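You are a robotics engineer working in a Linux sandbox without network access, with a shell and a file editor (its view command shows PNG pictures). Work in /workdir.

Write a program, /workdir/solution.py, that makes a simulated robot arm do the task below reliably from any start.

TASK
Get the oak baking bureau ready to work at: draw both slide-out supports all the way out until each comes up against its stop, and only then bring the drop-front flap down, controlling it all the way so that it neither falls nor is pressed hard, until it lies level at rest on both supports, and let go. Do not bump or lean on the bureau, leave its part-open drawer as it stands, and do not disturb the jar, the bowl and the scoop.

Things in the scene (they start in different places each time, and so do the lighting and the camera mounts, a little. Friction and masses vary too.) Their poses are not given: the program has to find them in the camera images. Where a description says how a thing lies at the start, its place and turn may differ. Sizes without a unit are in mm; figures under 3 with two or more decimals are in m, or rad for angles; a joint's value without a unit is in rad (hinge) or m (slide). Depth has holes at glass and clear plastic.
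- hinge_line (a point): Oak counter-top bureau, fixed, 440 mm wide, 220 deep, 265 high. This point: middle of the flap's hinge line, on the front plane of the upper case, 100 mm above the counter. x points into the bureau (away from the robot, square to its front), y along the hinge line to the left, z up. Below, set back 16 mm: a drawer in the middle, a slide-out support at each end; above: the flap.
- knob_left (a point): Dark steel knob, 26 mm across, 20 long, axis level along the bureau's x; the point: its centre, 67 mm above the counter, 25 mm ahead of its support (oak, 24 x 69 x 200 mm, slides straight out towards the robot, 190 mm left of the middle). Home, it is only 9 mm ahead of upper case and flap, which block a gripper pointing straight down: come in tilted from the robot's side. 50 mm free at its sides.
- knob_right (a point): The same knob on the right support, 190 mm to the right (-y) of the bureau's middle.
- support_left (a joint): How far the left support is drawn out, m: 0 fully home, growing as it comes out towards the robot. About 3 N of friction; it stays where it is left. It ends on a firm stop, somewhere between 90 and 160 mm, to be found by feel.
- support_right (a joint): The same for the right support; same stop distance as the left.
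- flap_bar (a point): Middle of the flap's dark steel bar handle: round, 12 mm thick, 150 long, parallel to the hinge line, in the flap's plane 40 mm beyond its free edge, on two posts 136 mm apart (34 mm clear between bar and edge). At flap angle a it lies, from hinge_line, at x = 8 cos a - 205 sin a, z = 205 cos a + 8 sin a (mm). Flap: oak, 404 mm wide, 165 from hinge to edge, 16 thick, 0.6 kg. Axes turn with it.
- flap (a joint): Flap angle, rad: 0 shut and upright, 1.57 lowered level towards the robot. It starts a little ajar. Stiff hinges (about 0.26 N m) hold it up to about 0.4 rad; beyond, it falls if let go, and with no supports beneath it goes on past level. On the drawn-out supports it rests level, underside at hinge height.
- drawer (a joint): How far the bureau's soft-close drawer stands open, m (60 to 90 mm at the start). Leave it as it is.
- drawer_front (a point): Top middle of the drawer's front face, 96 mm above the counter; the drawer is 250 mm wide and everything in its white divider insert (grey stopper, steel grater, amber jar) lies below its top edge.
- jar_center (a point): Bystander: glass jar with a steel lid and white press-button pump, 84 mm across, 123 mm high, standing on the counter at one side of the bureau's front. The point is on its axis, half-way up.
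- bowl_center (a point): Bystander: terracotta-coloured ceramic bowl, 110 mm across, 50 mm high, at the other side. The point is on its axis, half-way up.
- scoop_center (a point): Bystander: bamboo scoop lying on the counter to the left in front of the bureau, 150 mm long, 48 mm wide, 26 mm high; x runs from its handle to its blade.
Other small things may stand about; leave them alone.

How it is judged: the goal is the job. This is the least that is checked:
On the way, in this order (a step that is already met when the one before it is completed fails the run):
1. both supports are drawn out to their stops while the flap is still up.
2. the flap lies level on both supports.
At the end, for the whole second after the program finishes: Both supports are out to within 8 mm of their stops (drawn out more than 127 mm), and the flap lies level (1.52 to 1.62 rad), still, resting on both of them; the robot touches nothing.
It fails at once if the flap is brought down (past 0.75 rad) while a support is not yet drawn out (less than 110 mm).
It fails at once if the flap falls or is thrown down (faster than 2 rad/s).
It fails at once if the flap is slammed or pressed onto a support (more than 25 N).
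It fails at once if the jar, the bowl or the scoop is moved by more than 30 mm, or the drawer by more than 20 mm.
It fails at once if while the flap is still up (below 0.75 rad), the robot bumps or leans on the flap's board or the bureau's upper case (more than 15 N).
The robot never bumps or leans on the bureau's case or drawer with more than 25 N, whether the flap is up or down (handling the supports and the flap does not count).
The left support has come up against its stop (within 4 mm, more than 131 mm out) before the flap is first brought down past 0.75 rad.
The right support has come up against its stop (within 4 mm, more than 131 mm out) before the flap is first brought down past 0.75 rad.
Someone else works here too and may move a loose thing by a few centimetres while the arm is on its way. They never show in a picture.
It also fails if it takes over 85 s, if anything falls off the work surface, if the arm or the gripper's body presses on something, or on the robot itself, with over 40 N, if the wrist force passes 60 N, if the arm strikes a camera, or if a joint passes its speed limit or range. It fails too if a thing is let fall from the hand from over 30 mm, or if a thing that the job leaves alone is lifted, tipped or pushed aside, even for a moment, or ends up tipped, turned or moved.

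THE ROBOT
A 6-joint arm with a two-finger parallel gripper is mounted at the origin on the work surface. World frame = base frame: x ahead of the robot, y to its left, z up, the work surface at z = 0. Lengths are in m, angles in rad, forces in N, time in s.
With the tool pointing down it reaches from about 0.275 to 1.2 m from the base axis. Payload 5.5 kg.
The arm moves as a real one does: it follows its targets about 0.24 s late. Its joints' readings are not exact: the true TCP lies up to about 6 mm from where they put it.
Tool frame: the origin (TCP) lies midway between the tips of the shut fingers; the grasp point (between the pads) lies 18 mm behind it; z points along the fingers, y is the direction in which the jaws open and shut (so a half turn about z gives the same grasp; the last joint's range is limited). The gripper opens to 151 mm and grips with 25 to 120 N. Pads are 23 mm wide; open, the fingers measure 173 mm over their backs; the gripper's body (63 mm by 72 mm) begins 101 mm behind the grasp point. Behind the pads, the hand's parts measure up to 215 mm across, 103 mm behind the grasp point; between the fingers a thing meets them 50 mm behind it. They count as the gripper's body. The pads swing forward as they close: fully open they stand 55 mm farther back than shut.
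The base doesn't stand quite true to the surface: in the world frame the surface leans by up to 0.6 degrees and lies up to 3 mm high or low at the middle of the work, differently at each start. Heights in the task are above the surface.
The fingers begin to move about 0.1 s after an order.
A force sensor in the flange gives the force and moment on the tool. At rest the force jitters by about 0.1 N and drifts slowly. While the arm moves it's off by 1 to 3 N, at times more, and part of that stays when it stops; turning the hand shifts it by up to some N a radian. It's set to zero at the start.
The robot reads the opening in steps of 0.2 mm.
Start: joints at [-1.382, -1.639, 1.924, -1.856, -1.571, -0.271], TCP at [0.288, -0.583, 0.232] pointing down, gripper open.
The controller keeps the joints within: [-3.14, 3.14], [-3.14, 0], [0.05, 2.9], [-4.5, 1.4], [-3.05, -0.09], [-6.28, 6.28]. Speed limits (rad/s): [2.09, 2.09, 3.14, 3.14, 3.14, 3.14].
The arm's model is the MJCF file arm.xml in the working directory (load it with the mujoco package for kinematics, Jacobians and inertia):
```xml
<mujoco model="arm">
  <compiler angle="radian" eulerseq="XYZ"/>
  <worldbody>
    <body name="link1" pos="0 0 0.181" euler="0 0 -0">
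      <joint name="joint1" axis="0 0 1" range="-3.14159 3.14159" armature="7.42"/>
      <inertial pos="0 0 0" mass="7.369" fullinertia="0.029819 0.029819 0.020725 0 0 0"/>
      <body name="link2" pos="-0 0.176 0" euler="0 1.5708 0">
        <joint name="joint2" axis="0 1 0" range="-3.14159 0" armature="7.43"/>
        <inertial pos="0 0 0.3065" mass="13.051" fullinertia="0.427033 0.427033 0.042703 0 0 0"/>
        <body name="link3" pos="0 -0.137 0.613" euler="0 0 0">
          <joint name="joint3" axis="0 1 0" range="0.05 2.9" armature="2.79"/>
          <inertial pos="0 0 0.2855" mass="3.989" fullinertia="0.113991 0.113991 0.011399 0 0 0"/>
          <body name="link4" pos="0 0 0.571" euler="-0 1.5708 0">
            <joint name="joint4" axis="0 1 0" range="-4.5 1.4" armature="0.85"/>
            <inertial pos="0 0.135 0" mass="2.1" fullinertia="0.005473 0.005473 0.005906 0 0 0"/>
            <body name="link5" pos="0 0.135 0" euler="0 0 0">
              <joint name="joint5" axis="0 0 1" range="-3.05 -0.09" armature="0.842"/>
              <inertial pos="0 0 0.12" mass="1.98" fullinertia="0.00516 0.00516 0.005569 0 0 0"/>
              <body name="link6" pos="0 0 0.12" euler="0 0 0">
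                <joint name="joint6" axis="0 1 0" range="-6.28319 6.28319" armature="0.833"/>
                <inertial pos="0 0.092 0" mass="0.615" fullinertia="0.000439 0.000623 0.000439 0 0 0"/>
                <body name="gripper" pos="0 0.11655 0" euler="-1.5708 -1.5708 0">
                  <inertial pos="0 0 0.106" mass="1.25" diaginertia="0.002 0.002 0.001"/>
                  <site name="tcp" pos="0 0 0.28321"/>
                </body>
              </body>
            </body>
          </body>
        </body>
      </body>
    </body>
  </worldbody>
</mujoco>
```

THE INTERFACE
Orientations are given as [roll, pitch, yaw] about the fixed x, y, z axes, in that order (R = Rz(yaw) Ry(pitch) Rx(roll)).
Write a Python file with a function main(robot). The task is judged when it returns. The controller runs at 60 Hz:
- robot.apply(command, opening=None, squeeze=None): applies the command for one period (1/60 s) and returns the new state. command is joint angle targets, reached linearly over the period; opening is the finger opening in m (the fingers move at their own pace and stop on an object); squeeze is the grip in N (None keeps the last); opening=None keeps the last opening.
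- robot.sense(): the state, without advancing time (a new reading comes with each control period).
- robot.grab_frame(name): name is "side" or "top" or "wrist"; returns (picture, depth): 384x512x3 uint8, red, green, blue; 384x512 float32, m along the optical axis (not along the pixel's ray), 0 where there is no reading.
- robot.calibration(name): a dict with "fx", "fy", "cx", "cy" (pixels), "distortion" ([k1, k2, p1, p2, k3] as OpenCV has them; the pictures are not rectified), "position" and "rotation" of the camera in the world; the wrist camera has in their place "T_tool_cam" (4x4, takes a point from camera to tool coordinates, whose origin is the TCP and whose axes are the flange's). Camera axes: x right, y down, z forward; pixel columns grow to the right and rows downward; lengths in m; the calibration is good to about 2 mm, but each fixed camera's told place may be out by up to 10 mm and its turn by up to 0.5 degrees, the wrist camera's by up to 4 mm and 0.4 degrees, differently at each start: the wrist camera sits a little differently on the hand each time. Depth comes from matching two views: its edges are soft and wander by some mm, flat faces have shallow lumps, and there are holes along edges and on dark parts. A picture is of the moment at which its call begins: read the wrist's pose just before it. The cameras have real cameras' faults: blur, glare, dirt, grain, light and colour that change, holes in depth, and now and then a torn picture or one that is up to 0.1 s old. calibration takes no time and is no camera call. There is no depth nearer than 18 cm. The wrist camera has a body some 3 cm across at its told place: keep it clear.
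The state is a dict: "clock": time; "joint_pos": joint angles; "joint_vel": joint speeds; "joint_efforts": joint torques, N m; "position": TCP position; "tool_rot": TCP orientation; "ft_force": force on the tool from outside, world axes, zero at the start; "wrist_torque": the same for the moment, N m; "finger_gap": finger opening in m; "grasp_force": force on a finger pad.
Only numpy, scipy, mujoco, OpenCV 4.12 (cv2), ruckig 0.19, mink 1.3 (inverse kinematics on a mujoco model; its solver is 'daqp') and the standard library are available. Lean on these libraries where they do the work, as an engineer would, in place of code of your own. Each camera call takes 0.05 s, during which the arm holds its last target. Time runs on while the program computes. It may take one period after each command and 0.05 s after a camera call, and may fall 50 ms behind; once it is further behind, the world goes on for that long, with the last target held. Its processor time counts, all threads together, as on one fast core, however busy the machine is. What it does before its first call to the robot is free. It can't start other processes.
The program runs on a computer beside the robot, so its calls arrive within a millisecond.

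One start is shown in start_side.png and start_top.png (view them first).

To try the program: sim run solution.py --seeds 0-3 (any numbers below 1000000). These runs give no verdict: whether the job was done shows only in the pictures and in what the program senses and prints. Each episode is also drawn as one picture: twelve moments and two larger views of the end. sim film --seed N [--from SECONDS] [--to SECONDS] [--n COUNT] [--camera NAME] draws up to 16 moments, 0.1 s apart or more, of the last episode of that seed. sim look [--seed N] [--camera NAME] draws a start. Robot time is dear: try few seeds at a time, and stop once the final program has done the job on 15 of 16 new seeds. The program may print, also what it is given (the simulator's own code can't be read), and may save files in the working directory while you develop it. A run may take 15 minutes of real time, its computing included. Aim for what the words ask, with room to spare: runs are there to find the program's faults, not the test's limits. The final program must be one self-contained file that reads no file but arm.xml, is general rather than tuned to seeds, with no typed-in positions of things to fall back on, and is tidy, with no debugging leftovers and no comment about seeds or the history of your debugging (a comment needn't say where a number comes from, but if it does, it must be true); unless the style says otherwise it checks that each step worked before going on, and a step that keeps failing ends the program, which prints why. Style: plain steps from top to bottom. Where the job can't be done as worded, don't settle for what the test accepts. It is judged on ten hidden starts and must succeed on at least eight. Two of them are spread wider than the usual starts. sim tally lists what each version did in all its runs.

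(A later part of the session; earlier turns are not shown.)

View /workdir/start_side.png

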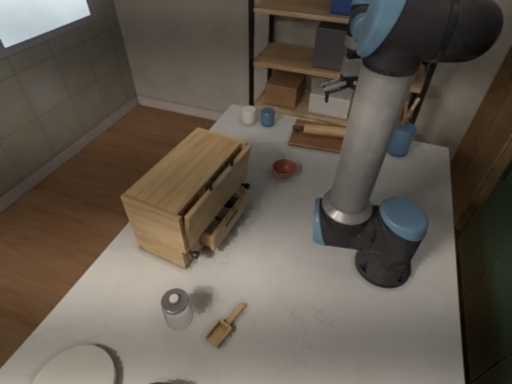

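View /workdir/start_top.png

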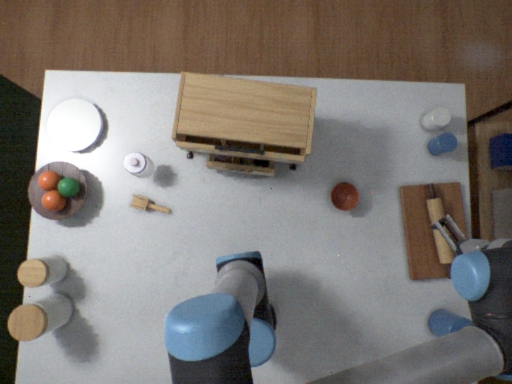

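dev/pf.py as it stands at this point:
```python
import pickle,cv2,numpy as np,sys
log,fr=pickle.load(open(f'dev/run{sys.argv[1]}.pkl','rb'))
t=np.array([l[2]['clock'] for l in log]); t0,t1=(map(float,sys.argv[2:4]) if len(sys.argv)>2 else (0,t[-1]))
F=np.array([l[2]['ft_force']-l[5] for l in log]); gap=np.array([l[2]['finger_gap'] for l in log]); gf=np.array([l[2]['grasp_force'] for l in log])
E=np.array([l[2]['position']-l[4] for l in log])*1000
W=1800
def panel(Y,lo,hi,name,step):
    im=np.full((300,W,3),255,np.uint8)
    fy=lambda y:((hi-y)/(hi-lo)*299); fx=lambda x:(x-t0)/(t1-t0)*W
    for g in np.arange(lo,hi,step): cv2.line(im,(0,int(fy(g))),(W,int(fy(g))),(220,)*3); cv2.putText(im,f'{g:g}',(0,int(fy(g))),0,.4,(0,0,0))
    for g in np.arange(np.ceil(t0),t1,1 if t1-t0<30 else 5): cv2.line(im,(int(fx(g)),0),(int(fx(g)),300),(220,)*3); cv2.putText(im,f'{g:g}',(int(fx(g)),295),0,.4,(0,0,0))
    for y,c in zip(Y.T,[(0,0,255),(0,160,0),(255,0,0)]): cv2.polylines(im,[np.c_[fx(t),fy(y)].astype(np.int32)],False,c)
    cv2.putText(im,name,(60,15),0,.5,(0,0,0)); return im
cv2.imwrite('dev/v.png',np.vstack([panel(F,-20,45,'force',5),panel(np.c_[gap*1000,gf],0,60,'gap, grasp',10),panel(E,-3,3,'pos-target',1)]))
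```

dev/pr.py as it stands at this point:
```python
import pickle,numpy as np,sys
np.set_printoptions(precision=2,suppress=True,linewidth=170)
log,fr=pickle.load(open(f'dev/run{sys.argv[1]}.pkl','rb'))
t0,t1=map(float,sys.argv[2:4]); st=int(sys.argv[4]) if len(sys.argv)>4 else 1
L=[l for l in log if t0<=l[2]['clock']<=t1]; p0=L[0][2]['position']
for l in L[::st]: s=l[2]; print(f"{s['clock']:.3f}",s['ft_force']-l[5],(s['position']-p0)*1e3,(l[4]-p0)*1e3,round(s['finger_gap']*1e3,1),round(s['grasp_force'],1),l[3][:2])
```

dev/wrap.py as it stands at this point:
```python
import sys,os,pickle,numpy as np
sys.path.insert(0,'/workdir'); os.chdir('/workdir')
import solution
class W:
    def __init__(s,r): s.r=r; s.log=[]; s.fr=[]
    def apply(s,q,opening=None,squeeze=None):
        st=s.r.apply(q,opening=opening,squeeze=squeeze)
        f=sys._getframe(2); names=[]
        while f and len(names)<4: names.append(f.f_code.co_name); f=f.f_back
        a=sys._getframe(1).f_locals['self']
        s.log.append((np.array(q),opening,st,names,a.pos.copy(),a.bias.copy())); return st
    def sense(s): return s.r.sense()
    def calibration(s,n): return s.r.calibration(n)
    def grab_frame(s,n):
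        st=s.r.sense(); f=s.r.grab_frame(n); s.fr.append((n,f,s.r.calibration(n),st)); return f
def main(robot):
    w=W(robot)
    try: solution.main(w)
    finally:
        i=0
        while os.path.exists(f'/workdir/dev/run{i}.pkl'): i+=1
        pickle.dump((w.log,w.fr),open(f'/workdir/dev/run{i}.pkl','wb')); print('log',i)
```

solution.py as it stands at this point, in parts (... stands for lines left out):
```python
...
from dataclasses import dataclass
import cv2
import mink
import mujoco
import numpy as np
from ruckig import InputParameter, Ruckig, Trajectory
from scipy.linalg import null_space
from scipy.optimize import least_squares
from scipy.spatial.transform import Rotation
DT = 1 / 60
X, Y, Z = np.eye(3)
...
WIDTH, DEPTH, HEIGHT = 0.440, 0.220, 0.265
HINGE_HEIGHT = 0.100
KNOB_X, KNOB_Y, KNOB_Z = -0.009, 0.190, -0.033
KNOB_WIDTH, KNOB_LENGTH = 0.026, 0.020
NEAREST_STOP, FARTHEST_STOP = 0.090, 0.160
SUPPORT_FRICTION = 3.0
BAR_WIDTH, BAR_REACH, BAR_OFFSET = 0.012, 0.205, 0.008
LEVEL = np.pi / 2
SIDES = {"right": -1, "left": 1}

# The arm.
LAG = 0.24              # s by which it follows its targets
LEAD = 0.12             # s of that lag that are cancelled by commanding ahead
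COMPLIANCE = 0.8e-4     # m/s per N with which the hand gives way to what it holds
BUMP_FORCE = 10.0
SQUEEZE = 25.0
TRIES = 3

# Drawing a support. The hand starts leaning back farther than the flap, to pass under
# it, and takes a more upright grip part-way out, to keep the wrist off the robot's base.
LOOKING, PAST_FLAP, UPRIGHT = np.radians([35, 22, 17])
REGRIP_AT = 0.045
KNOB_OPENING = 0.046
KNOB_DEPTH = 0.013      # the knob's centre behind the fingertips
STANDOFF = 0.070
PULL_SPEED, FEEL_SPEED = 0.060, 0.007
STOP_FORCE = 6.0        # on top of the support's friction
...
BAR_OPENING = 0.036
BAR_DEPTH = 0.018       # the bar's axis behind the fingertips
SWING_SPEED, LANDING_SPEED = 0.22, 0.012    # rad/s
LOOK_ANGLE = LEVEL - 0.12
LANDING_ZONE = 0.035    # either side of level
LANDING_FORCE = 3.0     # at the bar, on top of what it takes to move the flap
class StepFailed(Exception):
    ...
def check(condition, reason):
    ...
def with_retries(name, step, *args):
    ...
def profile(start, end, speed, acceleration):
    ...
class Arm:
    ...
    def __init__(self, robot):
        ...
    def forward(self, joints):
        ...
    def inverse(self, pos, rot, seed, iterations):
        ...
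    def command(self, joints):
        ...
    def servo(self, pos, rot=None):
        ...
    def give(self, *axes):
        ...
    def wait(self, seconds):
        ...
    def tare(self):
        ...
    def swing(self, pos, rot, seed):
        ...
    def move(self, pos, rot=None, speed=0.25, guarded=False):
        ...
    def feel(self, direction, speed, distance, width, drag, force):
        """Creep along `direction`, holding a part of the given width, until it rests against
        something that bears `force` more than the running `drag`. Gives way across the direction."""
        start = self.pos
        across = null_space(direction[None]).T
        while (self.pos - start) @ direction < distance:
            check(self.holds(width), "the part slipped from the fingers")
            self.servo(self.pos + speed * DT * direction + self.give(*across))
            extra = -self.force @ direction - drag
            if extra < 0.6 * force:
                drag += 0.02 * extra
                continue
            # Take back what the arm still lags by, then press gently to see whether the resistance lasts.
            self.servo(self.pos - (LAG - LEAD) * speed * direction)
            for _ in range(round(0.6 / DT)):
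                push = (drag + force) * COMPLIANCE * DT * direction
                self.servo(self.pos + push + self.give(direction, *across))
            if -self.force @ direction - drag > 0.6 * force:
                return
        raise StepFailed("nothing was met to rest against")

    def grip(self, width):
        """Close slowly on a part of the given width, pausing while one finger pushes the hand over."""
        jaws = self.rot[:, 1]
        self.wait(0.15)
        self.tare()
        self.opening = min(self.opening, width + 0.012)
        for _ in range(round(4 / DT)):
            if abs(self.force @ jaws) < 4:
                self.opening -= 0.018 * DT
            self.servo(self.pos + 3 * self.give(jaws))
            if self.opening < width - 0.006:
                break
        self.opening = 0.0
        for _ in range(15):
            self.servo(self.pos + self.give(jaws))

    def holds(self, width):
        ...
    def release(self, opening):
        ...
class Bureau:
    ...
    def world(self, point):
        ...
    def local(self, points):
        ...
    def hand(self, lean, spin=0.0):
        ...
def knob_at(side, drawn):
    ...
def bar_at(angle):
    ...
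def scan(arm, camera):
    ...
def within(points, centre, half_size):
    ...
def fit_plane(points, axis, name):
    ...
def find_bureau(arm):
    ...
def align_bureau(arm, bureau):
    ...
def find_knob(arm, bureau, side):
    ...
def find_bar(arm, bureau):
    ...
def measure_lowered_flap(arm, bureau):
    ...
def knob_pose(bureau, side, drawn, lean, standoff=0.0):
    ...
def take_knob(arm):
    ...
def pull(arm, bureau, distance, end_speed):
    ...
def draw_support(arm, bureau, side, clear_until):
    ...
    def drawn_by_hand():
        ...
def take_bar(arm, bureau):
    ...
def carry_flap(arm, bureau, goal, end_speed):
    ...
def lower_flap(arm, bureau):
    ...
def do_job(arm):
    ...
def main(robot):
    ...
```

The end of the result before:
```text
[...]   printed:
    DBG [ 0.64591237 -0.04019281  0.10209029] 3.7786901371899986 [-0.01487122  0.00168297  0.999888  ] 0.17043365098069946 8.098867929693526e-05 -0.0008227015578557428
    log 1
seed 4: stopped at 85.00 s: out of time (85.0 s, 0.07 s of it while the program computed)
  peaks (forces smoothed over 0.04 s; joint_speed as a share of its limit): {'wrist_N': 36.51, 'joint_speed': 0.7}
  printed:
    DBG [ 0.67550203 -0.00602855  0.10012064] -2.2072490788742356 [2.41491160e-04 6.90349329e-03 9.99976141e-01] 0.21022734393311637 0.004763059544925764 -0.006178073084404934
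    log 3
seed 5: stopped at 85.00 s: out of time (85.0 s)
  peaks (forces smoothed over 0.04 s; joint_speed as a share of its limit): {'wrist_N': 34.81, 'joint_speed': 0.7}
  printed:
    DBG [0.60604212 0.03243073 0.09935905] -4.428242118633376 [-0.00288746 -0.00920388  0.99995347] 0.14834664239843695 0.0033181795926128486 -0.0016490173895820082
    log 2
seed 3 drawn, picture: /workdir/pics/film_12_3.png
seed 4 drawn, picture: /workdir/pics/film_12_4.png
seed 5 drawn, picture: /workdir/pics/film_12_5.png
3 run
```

```bash
cd /workdir; python dev/pf.py 1 5 33; python dev/pr.py 1 20.2 22.4 2
```

View /workdir/dev/v.png

```text
20.208 [ 3.21 -0.91  0.73] [0. 0. 0.] [-1.    0.13 -0.29] 24.2 25.2 ['servo', 'feel']
20.242 [ 3.02 -0.73  0.19] [-0.23 -0.02 -0.  ] [-1.23  0.11 -0.29] 24.2 25.2 ['servo', 'feel']
20.275 [ 3.04 -0.76  0.46] [-0.47 -0.03 -0.01] [-1.46  0.09 -0.3 ] 24.2 25.2 ['servo', 'feel']
20.308 [ 2.7  -0.94  0.51] [-0.7  -0.05 -0.01] [-1.69  0.07 -0.3 ] 24.2 25.2 ['servo', 'feel']
20.342 [ 2.84 -0.81  0.47] [-0.93 -0.07 -0.01] [-1.93  0.06 -0.3 ] 24.2 25.2 ['servo', 'feel']
20.375 [ 2.76 -0.44  0.32] [-1.17 -0.09 -0.01] [-2.16  0.04 -0.3 ] 24.2 25.2 ['servo', 'feel']
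20.408 [ 3.12 -0.34  0.28] [-1.4  -0.11 -0.01] [-2.39  0.02 -0.31] 24.2 25.2 ['servo', 'feel']
20.442 [ 3.04 -0.51  0.06] [-1.63 -0.12 -0.02] [-2.62  0.   -0.31] 24.2 25.2 ['servo', 'feel']
20.475 [ 3.34 -0.68 -0.2 ] [-1.87 -0.14 -0.02] [-2.86 -0.01 -0.31] 24.2 25.2 ['servo', 'feel']
20.508 [ 3.07 -0.63  0.59] [-2.1  -0.16 -0.02] [-3.09 -0.03 -0.32] 24.2 25.2 ['servo', 'feel']
20.542 [ 3.84 -0.65  0.2 ] [-2.33 -0.18 -0.03] [-3.32 -0.05 -0.32] 24.2 25.2 ['servo', 'feel']
20.575 [ 3.56 -0.95  0.12] [-2.56 -0.19 -0.03] [-3.56 -0.07 -0.32] 24.2 25.2 ['servo', 'feel']
20.608 [ 3.95 -0.46  0.73] [-2.8  -0.21 -0.03] [-3.79 -0.08 -0.33] 24.2 25.2 ['servo', 'feel']
20.642 [ 3.5  -0.58  0.34] [-3.03 -0.23 -0.03] [-4.02 -0.1  -0.33] 24.2 25.2 ['servo', 'feel']
20.675 [ 3.37 -0.68  0.53] [-3.26 -0.24 -0.04] [-4.25 -0.12 -0.33] 24.2 25.2 ['servo', 'feel']
20.708 [ 3.54 -1.09  0.41] [-3.49 -0.26 -0.04] [-4.49 -0.14 -0.33] 24.2 25.2 ['servo', 'feel']
20.742 [ 2.83 -0.9   0.53] [-3.72 -0.28 -0.04] [-4.72 -0.16 -0.34] 24.2 25.2 ['servo', 'feel']
20.775 [ 3.16 -0.99  0.43] [-3.96 -0.3  -0.05] [-4.95 -0.17 -0.34] 24.2 25.2 ['servo', 'feel']
20.808 [ 3.68 -0.69  0.17] [-4.19 -0.32 -0.05] [-5.18 -0.19 -0.34] 24.2 25.2 ['servo', 'feel']
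20.842 [ 3.56 -0.9   0.17] [-4.42 -0.33 -0.06] [-5.42 -0.21 -0.34] 24.2 25.2 ['servo', 'feel']
20.875 [ 3.8  -0.49  0.54] [-4.65 -0.35 -0.05] [-5.65 -0.23 -0.35] 24.2 25.2 ['servo', 'feel']
20.908 [ 3.84 -0.81  0.1 ] [-4.89 -0.37 -0.06] [-5.88 -0.25 -0.35] 24.2 25.2 ['servo', 'feel']
20.942 [ 3.78 -0.39  0.39] [-5.12 -0.39 -0.06] [-6.11 -0.27 -0.35] 24.2 25.2 ['servo', 'feel']
20.975 [ 3.77 -0.43  0.25] [-5.35 -0.4  -0.06] [-6.35 -0.28 -0.36] 24.2 25.2 ['servo', 'feel']
21.008 [ 3.86 -0.53  0.23] [-5.58 -0.42 -0.07] [-6.58 -0.3  -0.36] 24.2 25.2 ['servo', 'feel']
21.042 [ 3.63 -0.32  0.24] [-5.82 -0.44 -0.07] [-6.81 -0.32 -0.36] 24.2 25.2 ['servo', 'feel']
21.075 [ 3.44 -0.65  0.5 ] [-6.05 -0.46 -0.07] [-7.04 -0.34 -0.36] 24.2 25.2 ['servo', 'feel']
21.108 [ 3.39 -0.55  0.42] [-6.28 -0.47 -0.08] [-7.28 -0.35 -0.37] 24.2 25.2 ['servo', 'feel']
21.142 [ 3.65 -0.46  0.63] [-6.52 -0.49 -0.08] [-7.51 -0.37 -0.37] 24.2 25.2 ['servo', 'feel']
21.175 [ 3.44 -1.    0.35] [-6.75 -0.51 -0.08] [-7.74 -0.39 -0.37] 24.2 25.2 ['servo', 'feel']
21.208 [ 3.92 -0.72  0.32] [-6.98 -0.53 -0.08] [-7.98 -0.41 -0.38] 24.2 25.2 ['servo', 'feel']
21.242 [ 3.23 -0.49  0.91] [-7.21 -0.54 -0.09] [-8.21 -0.42 -0.38] 24.2 25.2 ['servo', 'feel']
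21.275 [ 3.54 -0.87  0.44] [-7.45 -0.56 -0.09] [-8.44 -0.44 -0.38] 24.2 25.2 ['servo', 'feel']
21.308 [ 3.69 -0.77  0.91] [-7.68 -0.58 -0.1 ] [-8.67 -0.46 -0.38] 24.2 25.2 ['servo', 'feel']
21.342 [ 3.66 -0.89  0.3 ] [-7.91 -0.6  -0.1 ] [-8.91 -0.48 -0.38] 24.2 25.2 ['servo', 'feel']
21.375 [ 3.62 -1.25  0.64] [-8.15 -0.61 -0.1 ] [-9.14 -0.5  -0.38] 24.2 25.2 ['servo', 'feel']
21.408 [ 3.94 -1.18  0.41] [-8.38 -0.63 -0.1 ] [-9.37 -0.51 -0.39] 24.2 25.2 ['servo', 'feel']
21.442 [ 3.75 -0.96  0.63] [-8.61 -0.65 -0.1 ] [-9.6  -0.53 -0.39] 24.2 25.2 ['servo', 'feel']
21.475 [ 3.68 -0.6   0.7 ] [-8.85 -0.67 -0.11] [-9.84 -0.55 -0.39] 24.2 25.2 ['servo', 'feel']
21.508 [ 3.88 -0.73  0.63] [-9.08 -0.68 -0.11] [-10.07  -0.57  -0.39] 24.2 25.2 ['servo', 'feel']
21.542 [ 3.41 -0.85  0.23] [-9.31 -0.7  -0.11] [-10.3   -0.59  -0.39] 24.2 25.2 ['servo', 'feel']
21.575 [ 3.47 -0.61  0.5 ] [-9.54 -0.72 -0.11] [-10.53  -0.61  -0.4 ] 24.2 25.2 ['servo', 'feel']
21.608 [ 3.31 -1.09  0.3 ] [-9.78 -0.73 -0.12] [-10.77  -0.63  -0.4 ] 24.2 25.2 ['servo', 'feel']
21.642 [ 3.54 -0.9   0.43] [-10.01  -0.75  -0.12] [-11.    -0.64  -0.4 ] 24.2 25.2 ['servo', 'feel']
21.675 [ 3.37 -0.75  0.59] [-10.25  -0.77  -0.12] [-11.23  -0.66  -0.4 ] 24.2 25.2 ['servo', 'feel']
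21.708 [ 3.98 -0.71  0.51] [-10.48  -0.79  -0.12] [-11.47  -0.68  -0.41] 24.2 25.2 ['servo', 'feel']
21.742 [ 4.   -0.74  0.69] [-10.71  -0.81  -0.13] [-11.7   -0.7   -0.41] 24.2 25.2 ['servo', 'feel']
21.775 [ 3.72 -0.54  0.8 ] [-10.95  -0.83  -0.13] [-11.93  -0.72  -0.41] 24.2 25.2 ['servo', 'feel']
21.808 [ 3.88 -0.52  1.11] [-11.18  -0.84  -0.13] [-12.16  -0.73  -0.41] 24.2 25.2 ['servo', 'feel']
21.842 [ 3.64 -0.47  0.82] [-11.41  -0.86  -0.13] [-12.4   -0.75  -0.41] 24.2 25.2 ['servo', 'feel']
21.875 [ 4.03 -0.41  0.67] [-11.64  -0.87  -0.14] [-12.63  -0.77  -0.41] 24.2 25.2 ['servo', 'feel']
21.908 [ 3.98 -0.33  0.52] [-11.88  -0.89  -0.14] [-12.86  -0.79  -0.41] 24.2 25.2 ['servo', 'feel']
21.942 [ 3.54 -0.29  0.82] [-12.11  -0.91  -0.14] [-13.09  -0.8   -0.42] 24.2 25.2 ['servo', 'feel']
21.975 [ 3.71 -0.53  0.58] [-12.34  -0.93  -0.15] [-13.33  -0.82  -0.42] 24.2 25.2 ['servo', 'feel']
22.008 [ 3.86 -0.59  0.68] [-12.58  -0.95  -0.15] [-13.56  -0.84  -0.42] 24.2 25.2 ['servo', 'feel']
22.042 [ 4.24 -0.45  0.25] [-12.81  -0.96  -0.15] [-13.79  -0.86  -0.42] 24.2 25.2 ['servo', 'feel']
22.075 [ 3.62 -0.59  0.01] [-13.05  -0.98  -0.15] [-14.02  -0.87  -0.43] 24.2 25.2 ['servo', 'feel']
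22.108 [ 4.15 -1.01  0.19] [-13.28  -1.    -0.16] [-14.26  -0.89  -0.43] 24.2 25.2 ['servo', 'feel']
22.142 [ 3.58 -1.02 -0.03] [-13.51  -1.02  -0.16] [-14.49  -0.91  -0.43] 24.2 25.2 ['servo', 'feel']
22.175 [ 3.77 -0.84  0.41] [-13.74  -1.03  -0.16] [-14.72  -0.93  -0.44] 24.2 25.2 ['servo', 'feel']
22.208 [ 3.8  -0.89  0.32] [-13.98  -1.05  -0.17] [-14.96  -0.94  -0.44] 24.2 25.2 ['servo', 'feel']
22.242 [ 3.65 -0.69  0.22] [-14.21  -1.07  -0.17] [-15.19  -0.96  -0.44] 24.2 25.2 ['servo', 'feel']
22.275 [ 3.63 -0.66  0.36] [-14.44  -1.09  -0.17] [-15.42  -0.98  -0.44] 24.2 25.2 ['servo', 'feel']
22.308 [ 3.76 -0.14  0.65] [-14.67  -1.1   -0.17] [-15.65  -1.    -0.45] 24.2 25.2 ['servo', 'feel']
22.342 [3.59 0.01 0.84] [-14.91  -1.12  -0.18] [-15.89  -1.02  -0.45] 24.2 25.2 ['servo', 'feel']
22.375 [ 3.61 -0.14  0.7 ] [-15.14  -1.14  -0.18] [-16.12  -1.03  -0.45] 24.2 25.2 ['servo', 'feel']
```

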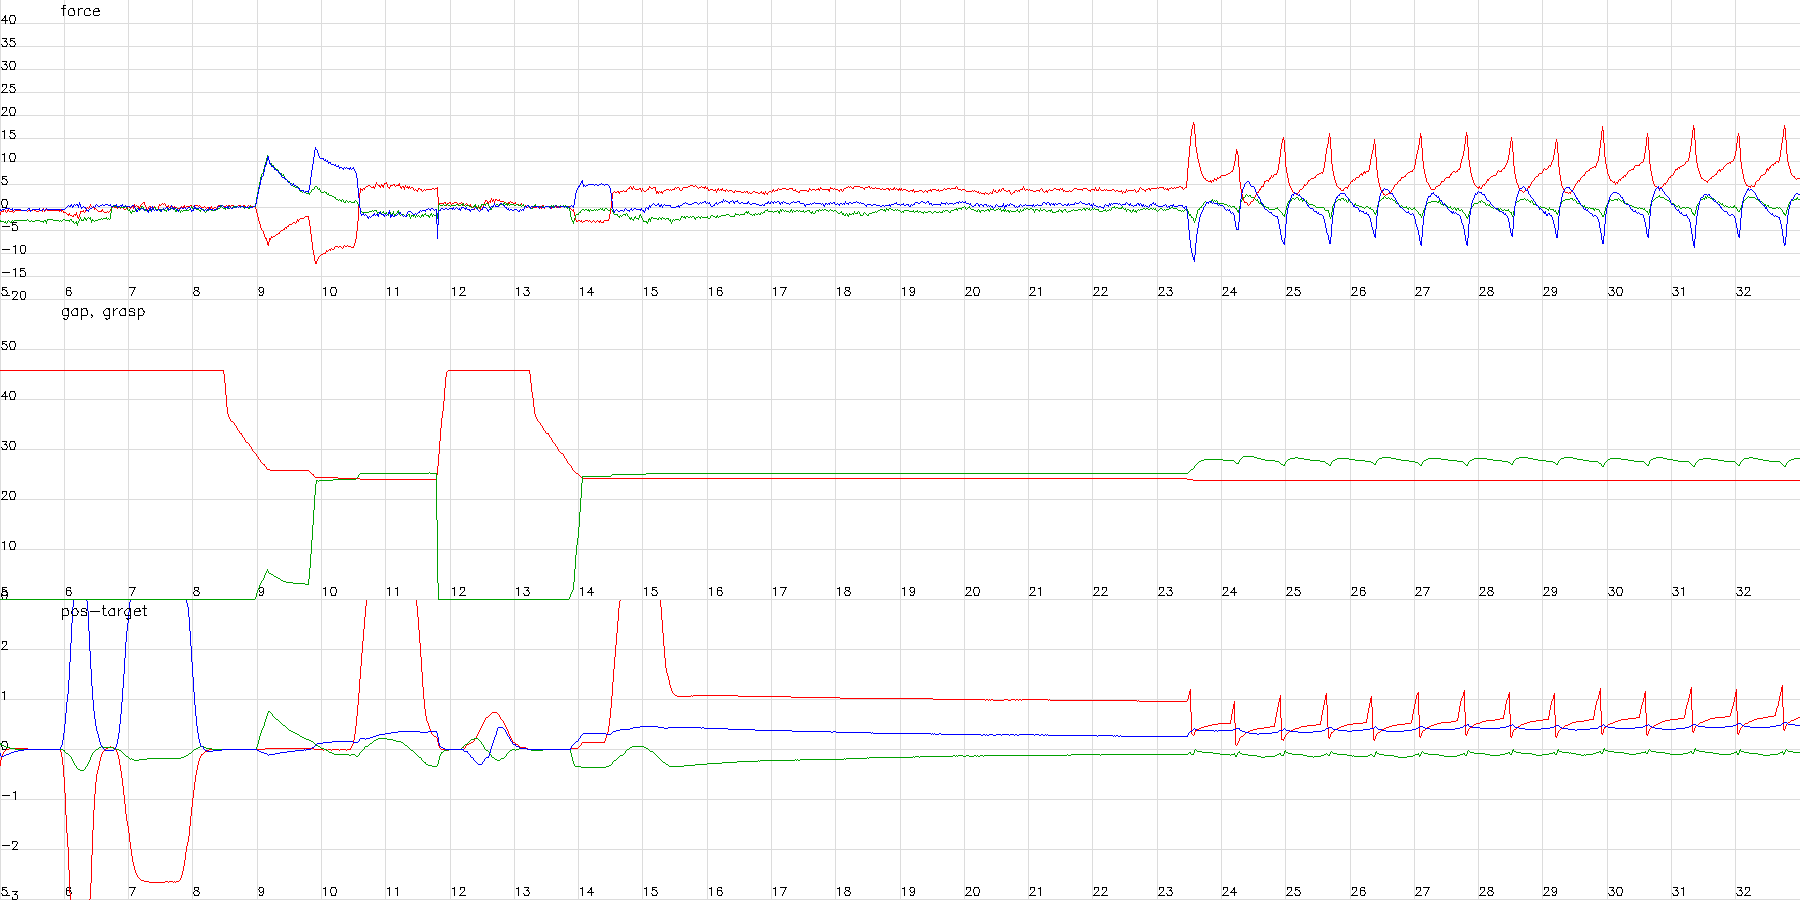

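```bash
cd /workdir; python - <<'E'
s=open('solution.py').read()
def rep(a,b):
    global s
    assert s.count(a)==1,a
    s=s.replace(a,b)
a=s.index("            # Take back what"); b=s.index('        raise StepFailed("nothing was met')
s=s[:a]+'''            # Take back what the arm still lags by, then press slowly to see whether the resistance is firm.
            self.servo(self.pos - (LAG - LEAD) * speed * direction)
            self.wait(0.25)
            for _ in range(round(PRESS_DISTANCE / PRESS_SPEED / DT)):
                if -self.force @ direction - drag > force:
                    return
                self.servo(self.pos + PRESS_SPEED * DT * direction)
'''+s[b:]
rep("BUMP_FORCE = 10.0\n","PRESS_SPEED, PRESS_DISTANCE = 0.0007, 0.0015\nBUMP_FORCE = 10.0\n")
rep("""            self.servo(self.pos + 3 * self.give(jaws))
""","""            self.servo(self.pos + 3 * self.give(jaws) + self.give(fingers))
""")
rep("""            self.servo(self.pos + self.give(jaws))
""","""            self.servo(self.pos + self.give(jaws, fingers))
""")
rep("jaws = self.rot[:, 1]","_, jaws, fingers = self.rot.T")
open('solution.py','w').write(s)
E
sim run dev/wrap.py --seeds 3
```

```text
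seed 3: ran (66.0 s, 0.25 s of it while the program computed)
  peaks (forces smoothed over 0.04 s; joint_speed as a share of its limit): {'wrist_N': 23.23, 'joint_speed': 0.7}
  printed:
    DBG [ 0.64597429 -0.04016401  0.10206373] 3.819032556858283 [-0.01466209  0.00168276  0.99989109] 0.1716063473933605 0.0002472108512913025 -0.0008054152006901627
    DBG 0.13692564744452324 0.13455083965382347 -0.0013503755078452806
    The right support is at its stop, 137 mm out.
    DBG [ 0.64478523 -0.03829431  0.10369248] 3.7521120677807587 [-0.01775629 -0.00326214  0.99983702] 0.17069800870499507 0.001882183490161532 0.0019469452060709436
    DBG 0.13689229709778938 0.1340093116246799 -0.001524961328735308
    The left support is at its stop, 137 mm out.
    DBG bar [ 0.0035549   0.         -0.00058889]
    DBG [6.61751505e-04 2.98976000e-03 9.99995312e-01] [0.13308931 0.00300293 0.9910995 ]
    DBG look 1.437972706376211 1.4509458847205388
    DBG landed 1.5836466622347563
    DBG [4.11090633e-04 2.86527573e-03 9.99995811e-01] [-0.00604954  0.0025753   0.99997839]
    The flap lies on the supports at 1.577 rad.
    log 4
seed 3 drawn, picture: /workdir/pics/film_13_3.png
1 run
```

```bash
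cd /workdir; python dev/pf.py 4 ; cp dev/v.png dev/v1.png; python dev/pf.py 4 44 65
```

View /workdir/dev/v1.png

View /workdir/dev/v.png

```bash
cd /workdir; sim film --seed 3 --from 7.5 --to 15 --n 8 --camera wrist
```

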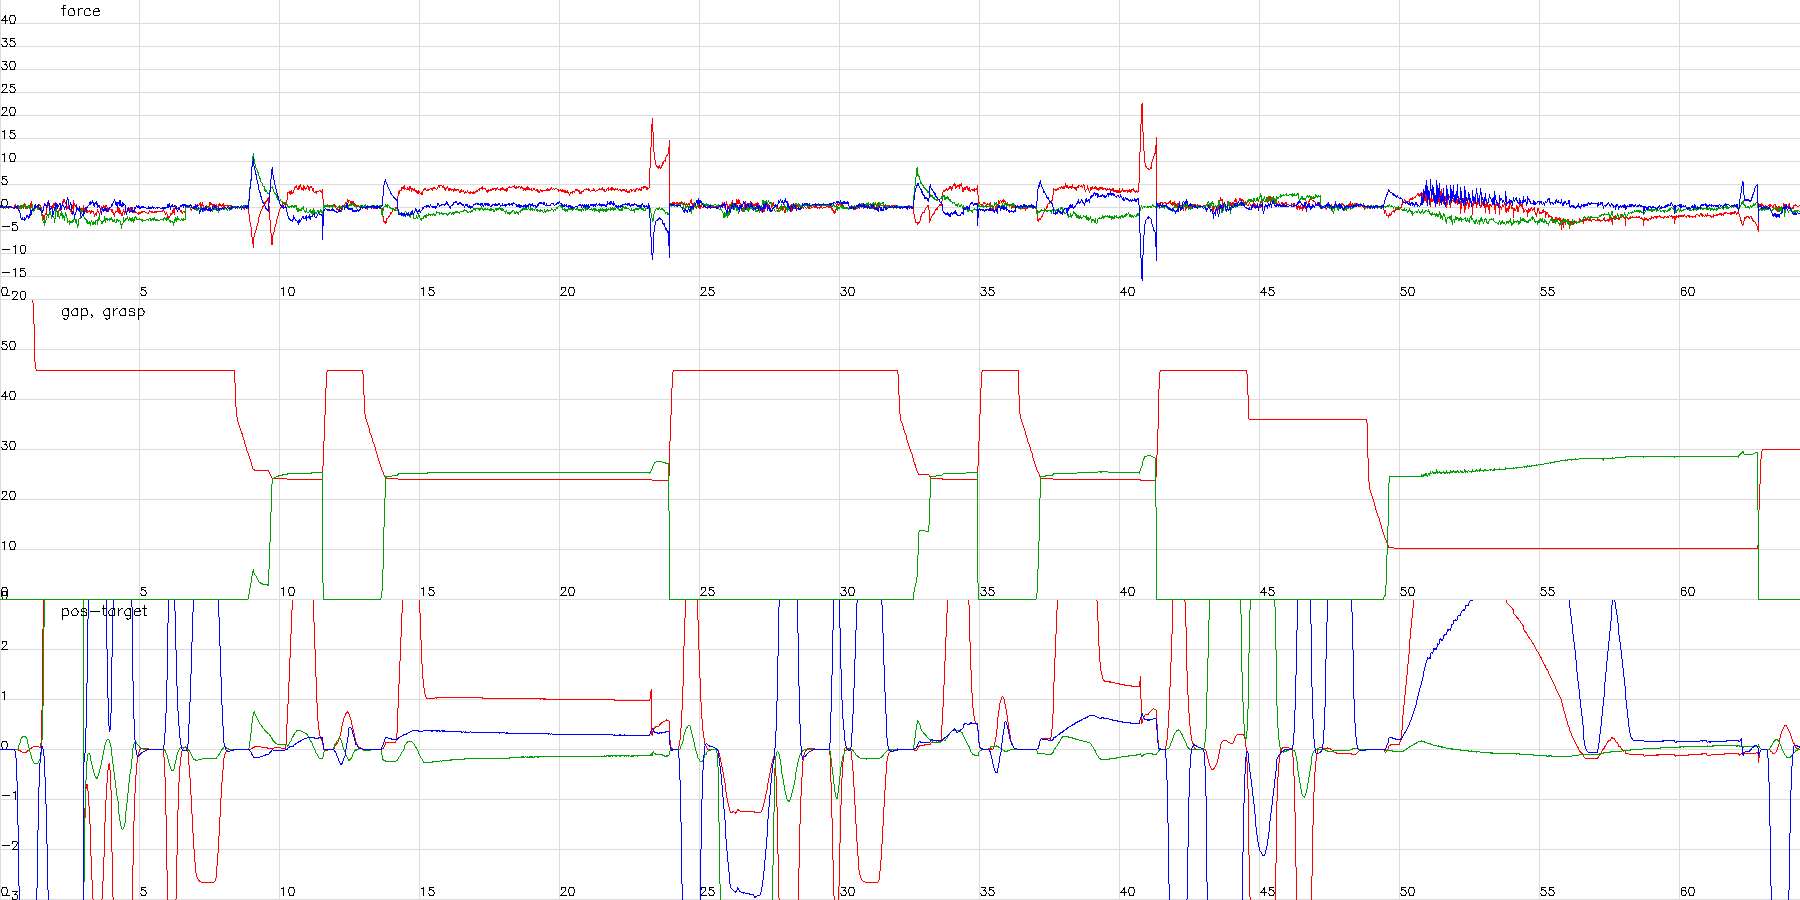

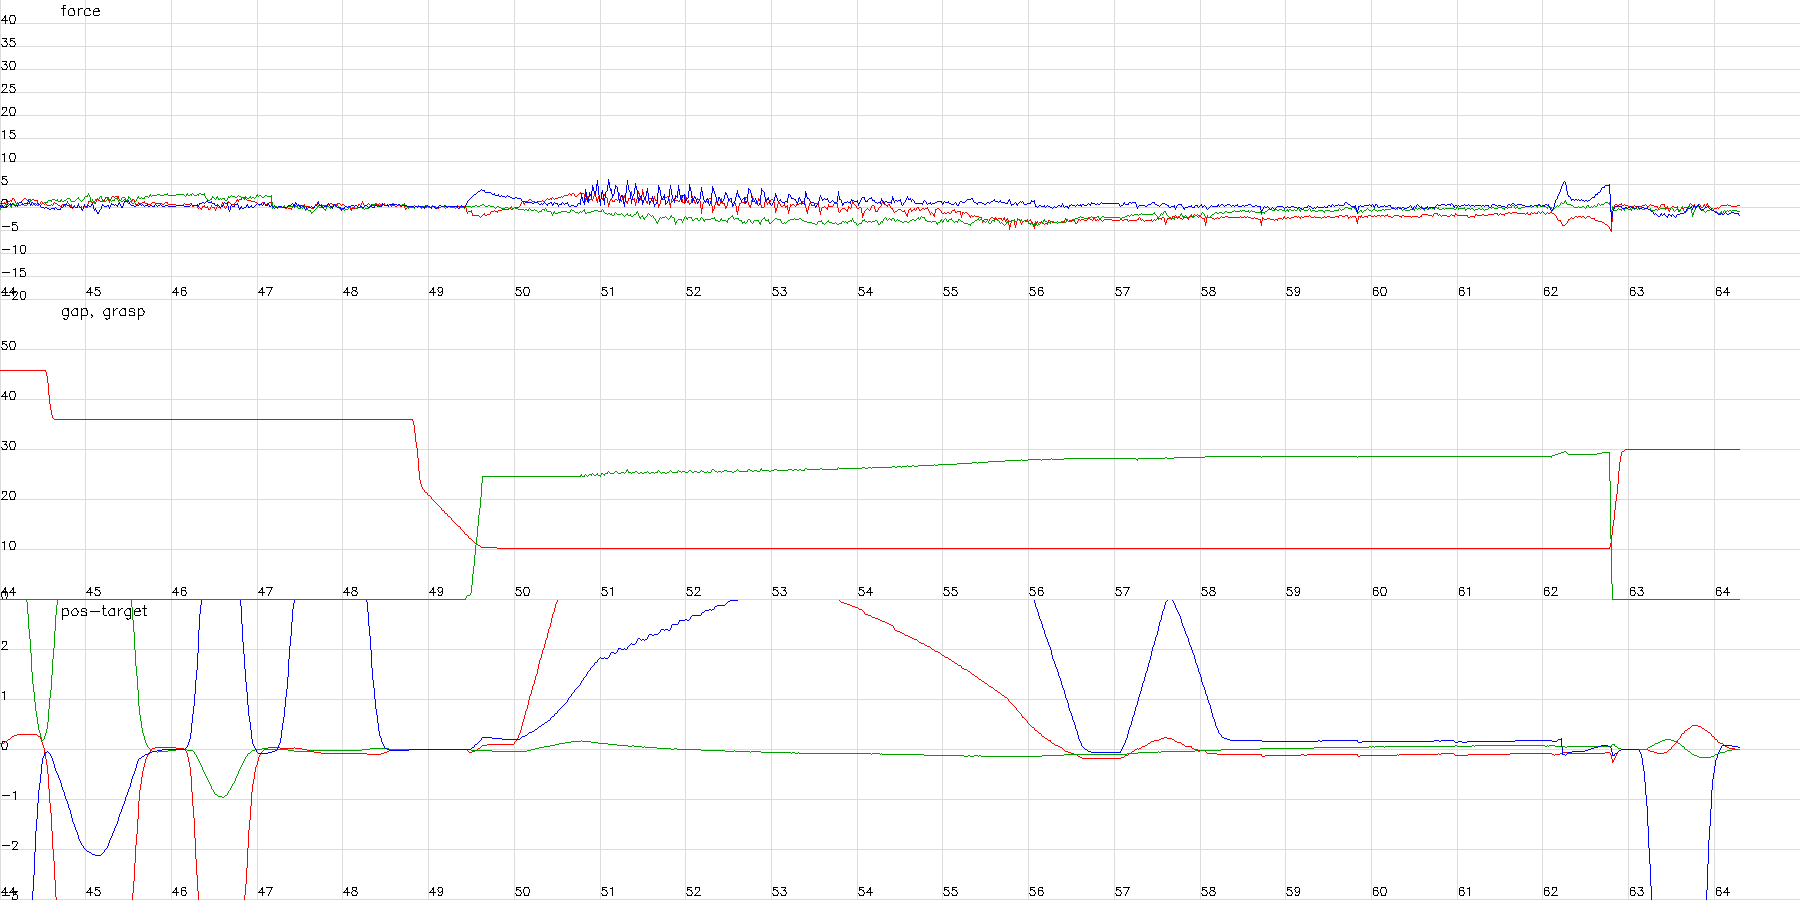

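```text
picture: /workdir/pics/part_0_3.png
```

View /workdir/pics/part_0_3.png

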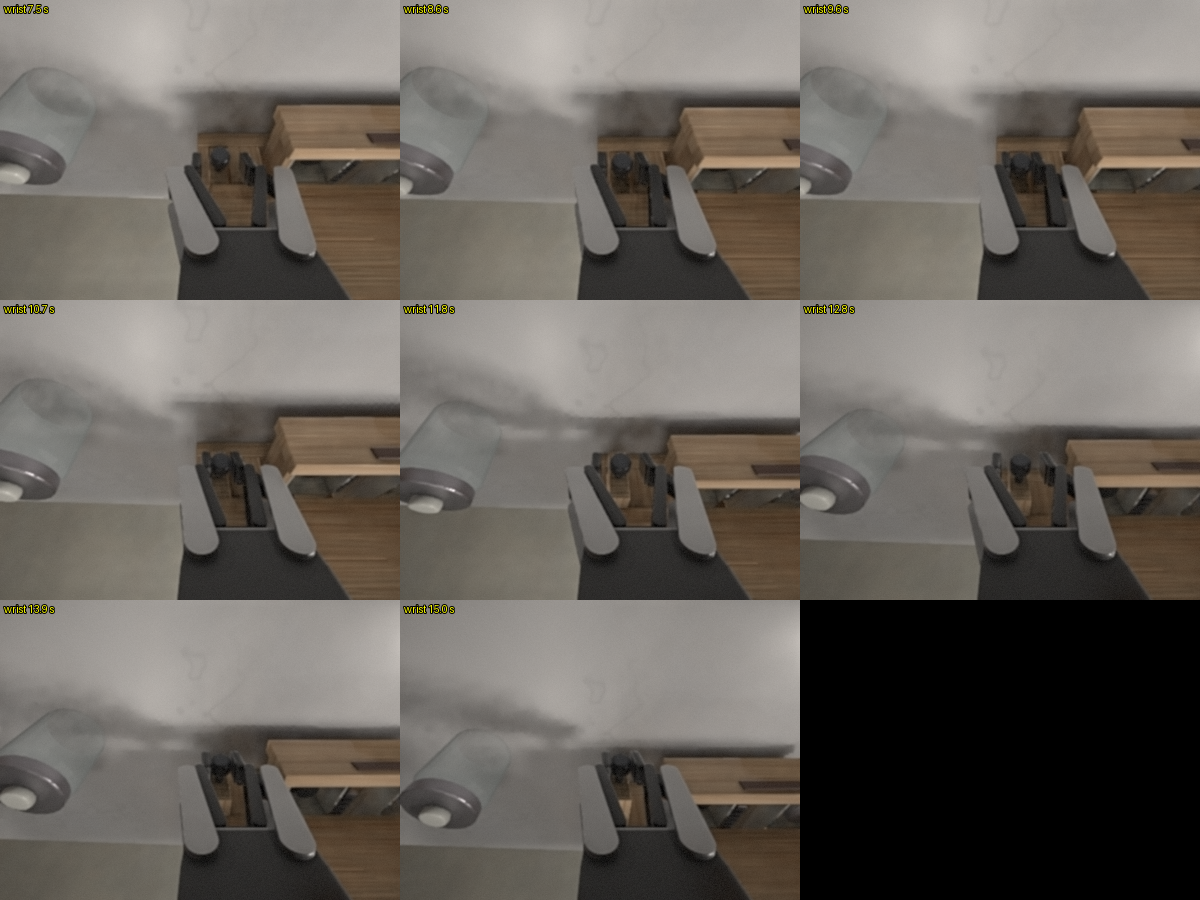

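```bash
cd /workdir; sim run dev/wrap.py --seeds 4-7; cat > dev/sum.py <<'E'
import pickle,numpy as np,sys,itertools
for i in sys.argv[1:]:
    log,fr=pickle.load(open(f'dev/run{i}.pkl','rb')); o=[]
    def key(l):
        for n in l[3]:
            if n in('grip','pull','feel','carry_flap','move','swing','release'): return n
        return None
    for k,g in itertools.groupby(log,key):
        g=list(g)
        if k in(None,'swing'): continue
        F=np.array([l[2]['ft_force']-l[5] for l in g][25 if k=='grip' else 0:])
        o.append(f"{k}:{len(g)/60:.1f}s/{np.linalg.norm(F,axis=1).max():.0f}N"+(f"(z{F[:,2].max():.1f})" if k=='feel' else ''))
    print(i,' '.join(o))
E
python dev/sum.py 4 5 6 7 8
```

```text
seed 4: ran (66.13 s, 0.52 s of it while the program computed)
  peaks (forces smoothed over 0.04 s; joint_speed as a share of its limit): {'wrist_N': 20.58, 'joint_speed': 0.7}
  printed:
    DBG [ 0.67550203 -0.00602855  0.10012064] -2.2072490788742356 [2.41491160e-04 6.90349329e-03 9.99976141e-01] 0.21022734393311637 0.004763059544925764 -0.006178073084404934
    DBG 0.13719436038597727 0.1360760306094773 -0.0009172351076854046
    The right support is at its stop, 137 mm out.
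    DBG [ 0.67561724 -0.00470549  0.10139744] -2.2633577924656327 [-0.00281308  0.00126299  0.99999525] 0.2101152513138147 0.0037802174605386756 0.0013251067908753855
    DBG 0.1369285675137092 0.13551827893615762 0.00016397441118853884
    The left support is at its stop, 137 mm out.
    DBG bar [-0.00052214  0.         -0.00138685]
    DBG [0.00128954 0.00196032 0.99999725] [0.1351474  0.00201554 0.99082345]
    DBG look 1.4365236442799918 1.4509093889165767
    DBG landed 1.5837383894055177
    DBG [0.002061   0.00199859 0.99999588] [-0.00542551  0.00226308  0.99998272]
    The flap lies on the supports at 1.578 rad.
    log 6
seed 5: ran (64.83 s, 0.96 s of it while the program computed)
  peaks (forces smoothed over 0.04 s; joint_speed as a share of its limit): {'wrist_N': 21.13, 'joint_speed': 0.7}
  printed:
    DBG [0.60606906 0.0323907  0.09939271] -4.425220784165177 [-0.00306419 -0.00917189  0.99995324] 0.14846670511572393 0.003378868263936241 -0.0016871147703760303
    DBG 0.1366014926311288 0.13551490222752932 -0.0007527273213086827
    The right support is at its stop, 137 mm out.
    DBG [0.60503626 0.03449122 0.09844927] -4.474768481484574 [-0.00654471 -0.01574505  0.99985462] 0.14861871351569625 0.0003305492605550457 0.001998088096957229
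    DBG 0.13655976444960036 0.13531771716117189 -0.00029711235030865923
    The left support is at its stop, 137 mm out.
    DBG bar [0.00214716 0.         0.00131908]
    DBG [0.0017844  0.01018984 0.99994649] [0.10271873 0.01039576 0.99465612]
    DBG look 1.4696805015976149 1.4509429424068203
    DBG landed 1.5770369786098213
    DBG [0.00140702 0.01063557 0.99994245] [-0.00439757  0.01061871  0.99993395]
    The flap lies on the supports at 1.577 rad.
    log 5
seed 6: ran (64.98 s, 0.33 s of it while the program computed)
  peaks (forces smoothed over 0.04 s; joint_speed as a share of its limit): {'wrist_N': 21.26, 'joint_speed': 0.7}
  printed:
    DBG [ 0.65993879 -0.0706439   0.10505222] -2.4487113427855034 [0.0024698  0.00329551 0.99999152] 0.1098726141899222 0.0040486753098229016 -0.002385571138118159
    DBG 0.13694369096146722 0.13375702171235201 -0.0012302957792594271
    The right support is at its stop, 137 mm out.
    DBG [ 0.65950283 -0.06869489  0.10654949] -2.4364387218335444 [-8.37763048e-04 -1.82161281e-03  9.99997990e-01] 0.10880560200727388 0.0024919622867105133 0.0019314960133762216
    DBG 0.136547451190612 0.13318740877061164 -0.0003891059962105037
    The left support is at its stop, 137 mm out.
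    DBG bar [ 0.0026359   0.         -0.00065186]
    DBG [0.00108603 0.00285067 0.99999535] [0.11474201 0.00246788 0.99339226]
    DBG look 1.4568870727679506 1.4509614741808197
    DBG landed 1.58160341636285
    DBG [9.68397465e-04 2.59463735e-03 9.99996165e-01] [-0.00556063  0.00246735  0.9999815 ]
    The flap lies on the supports at 1.577 rad.
    log 7
seed 7: ran (66.77 s, 0.5 s of it while the program computed)
  peaks (forces smoothed over 0.04 s; joint_speed as a share of its limit): {'wrist_N': 20.7, 'joint_speed': 0.7}
  printed:
    DBG [0.66121489 0.03568975 0.1062257 ] -0.543236235589343 [-0.01292777 -0.00488509  0.9999045 ] 0.19060264240160152 0.0011027480503399308 -0.0038115298107585516
    DBG 0.13680399504366592 0.13383859445972665 -0.0002686944085520948
    The right support is at its stop, 137 mm out.
    DBG [0.66201215 0.03793772 0.10681213] -0.4979958015708978 [-0.01526616 -0.01073904  0.99982579] 0.18984043529180503 0.005772196813507716 0.0022609280829249123
    DBG 0.1368087823569654 0.13376174588879577 -0.0003077868245524029
    The left support is at its stop, 137 mm out.
    DBG bar [ 0.00279163  0.         -0.00075817]
    DBG [0.0060244  0.00167435 0.99998045] [0.14115952 0.00175016 0.98998532]
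    DBG look 1.4351881946617886 1.4508145937290338
    DBG landed 1.5835012961957717
    DBG [0.00583057 0.00162185 0.99998169] [1.41967791e-04 1.71717892e-03 9.99998516e-01]
    The flap lies on the supports at 1.576 rad.
    log 8
seed 4 drawn, picture: /workdir/pics/film_17_4.png
seed 5 drawn, picture: /workdir/pics/film_17_5.png
seed 6 drawn, picture: /workdir/pics/film_17_6.png
seed 7 drawn, picture: /workdir/pics/film_17_7.png
4 run
4 move:0.9s/3N move:1.8s/5N move:0.6s/4N move:1.3s/2N grip:2.2s/18N pull:1.1s/6N release:0.4s/8N move:0.7s/2N grip:1.6s/7N pull:0.9s/5N feel:8.8s/22N(z1.2) release:0.4s/18N move:0.9s/2N move:3.0s/3N move:0.5s/2N move:1.3s/1N grip:1.9s/10N pull:1.1s/5N release:0.4s/6N move:0.7s/2N grip:1.6s/6N pull:1.7s/6N feel:2.0s/28N(z3.3) release:0.4s/19N move:0.9s/2N move:2.7s/3N move:0.8s/3N move:1.2s/2N grip:1.6s/4N carry_flap:6.6s/6N carry_flap:1.1s/5N feel:4.5s/7N(z5.5) release:0.4s/7N move:0.9s/2N
5 move:0.9s/2N move:1.8s/5N move:0.6s/5N move:1.3s/1N grip:1.6s/6N pull:1.1s/6N release:0.4s/8N move:0.7s/3N grip:1.6s/6N pull:0.9s/5N feel:8.5s/24N(z1.2) release:0.4s/15N move:0.9s/3N move:3.0s/4N move:0.5s/5N move:1.3s/2N grip:1.6s/6N pull:1.1s/6N release:0.4s/6N move:0.7s/3N grip:1.6s/7N pull:1.7s/5N feel:2.1s/24N(z2.2) release:0.4s/15N move:0.9s/2N move:2.7s/4N move:0.8s/5N move:1.2s/1N grip:1.6s/4N carry_flap:6.7s/6N carry_flap:0.9s/4N feel:4.0s/6N(z4.4) release:0.4s/7N move:0.9s/3N
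6 move:0.9s/3N move:1.8s/9N move:0.6s/8N move:1.3s/1N grip:1.9s/10N pull:1.0s/5N release:0.4s/5N move:0.8s/2N grip:1.6s/7N pull:0.9s/5N feel:8.8s/21N(z1.3) release:0.4s/13N move:0.9s/2N move:3.0s/3N move:0.5s/2N move:1.3s/2N grip:2.0s/9N pull:1.1s/6N release:0.4s/6N move:0.8s/3N grip:1.6s/6N pull:1.7s/5N feel:2.0s/25N(z2.9) release:0.4s/13N move:0.9s/2N move:2.7s/6N move:0.8s/6N move:1.2s/2N grip:1.6s/5N carry_flap:6.4s/6N carry_flap:1.1s/4N feel:4.5s/7N(z5.6) release:0.4s/7N move:0.9s/3N
7 move:0.9s/3N move:1.8s/10N move:0.6s/9N move:1.3s/2N grip:1.6s/7N pull:1.1s/5N release:0.4s/7N move:0.7s/2N grip:1.6s/6N pull:0.9s/5N feel:8.8s/21N(z1.2) release:0.4s/18N move:0.9s/3N move:3.0s/3N move:0.6s/3N move:1.3s/2N grip:1.6s/6N pull:1.1s/5N release:0.4s/7N move:0.7s/2N grip:1.6s/6N pull:1.7s/5N feel:1.9s/25N(z3.4) release:0.4s/19N move:0.9s/3N move:2.6s/7N move:0.8s/8N move:1.2s/1N grip:1.6s/4N carry_flap:6.8s/6N carry_flap:1.0s/3N feel:4.4s/7N(z5.4) release:0.4s/6N move:0.9s/3N
8 move:0.9s/2N move:1.8s/7N move:0.6s/7N move:1.3s/2N grip:2.6s/14N pull:1.1s/5N release:0.4s/6N move:0.8s/2N grip:1.6s/6N pull:0.9s/5N feel:8.7s/23N(z1.4) release:0.4s/16N move:0.9s/2N move:3.0s/2N move:0.5s/2N move:1.3s/1N grip:2.1s/11N pull:1.0s/5N release:0.4s/6N move:0.8s/2N grip:1.6s/6N pull:1.7s/5N feel:2.0s/25N(z3.7) release:0.4s/16N move:0.9s/2N move:2.7s/6N move:0.8s/7N move:1.2s/2N grip:1.6s/5N carry_flap:6.5s/7N carry_flap:1.1s/6N feel:4.5s/7N(z5.1) release:0.4s/6N move:0.9s/3N
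```

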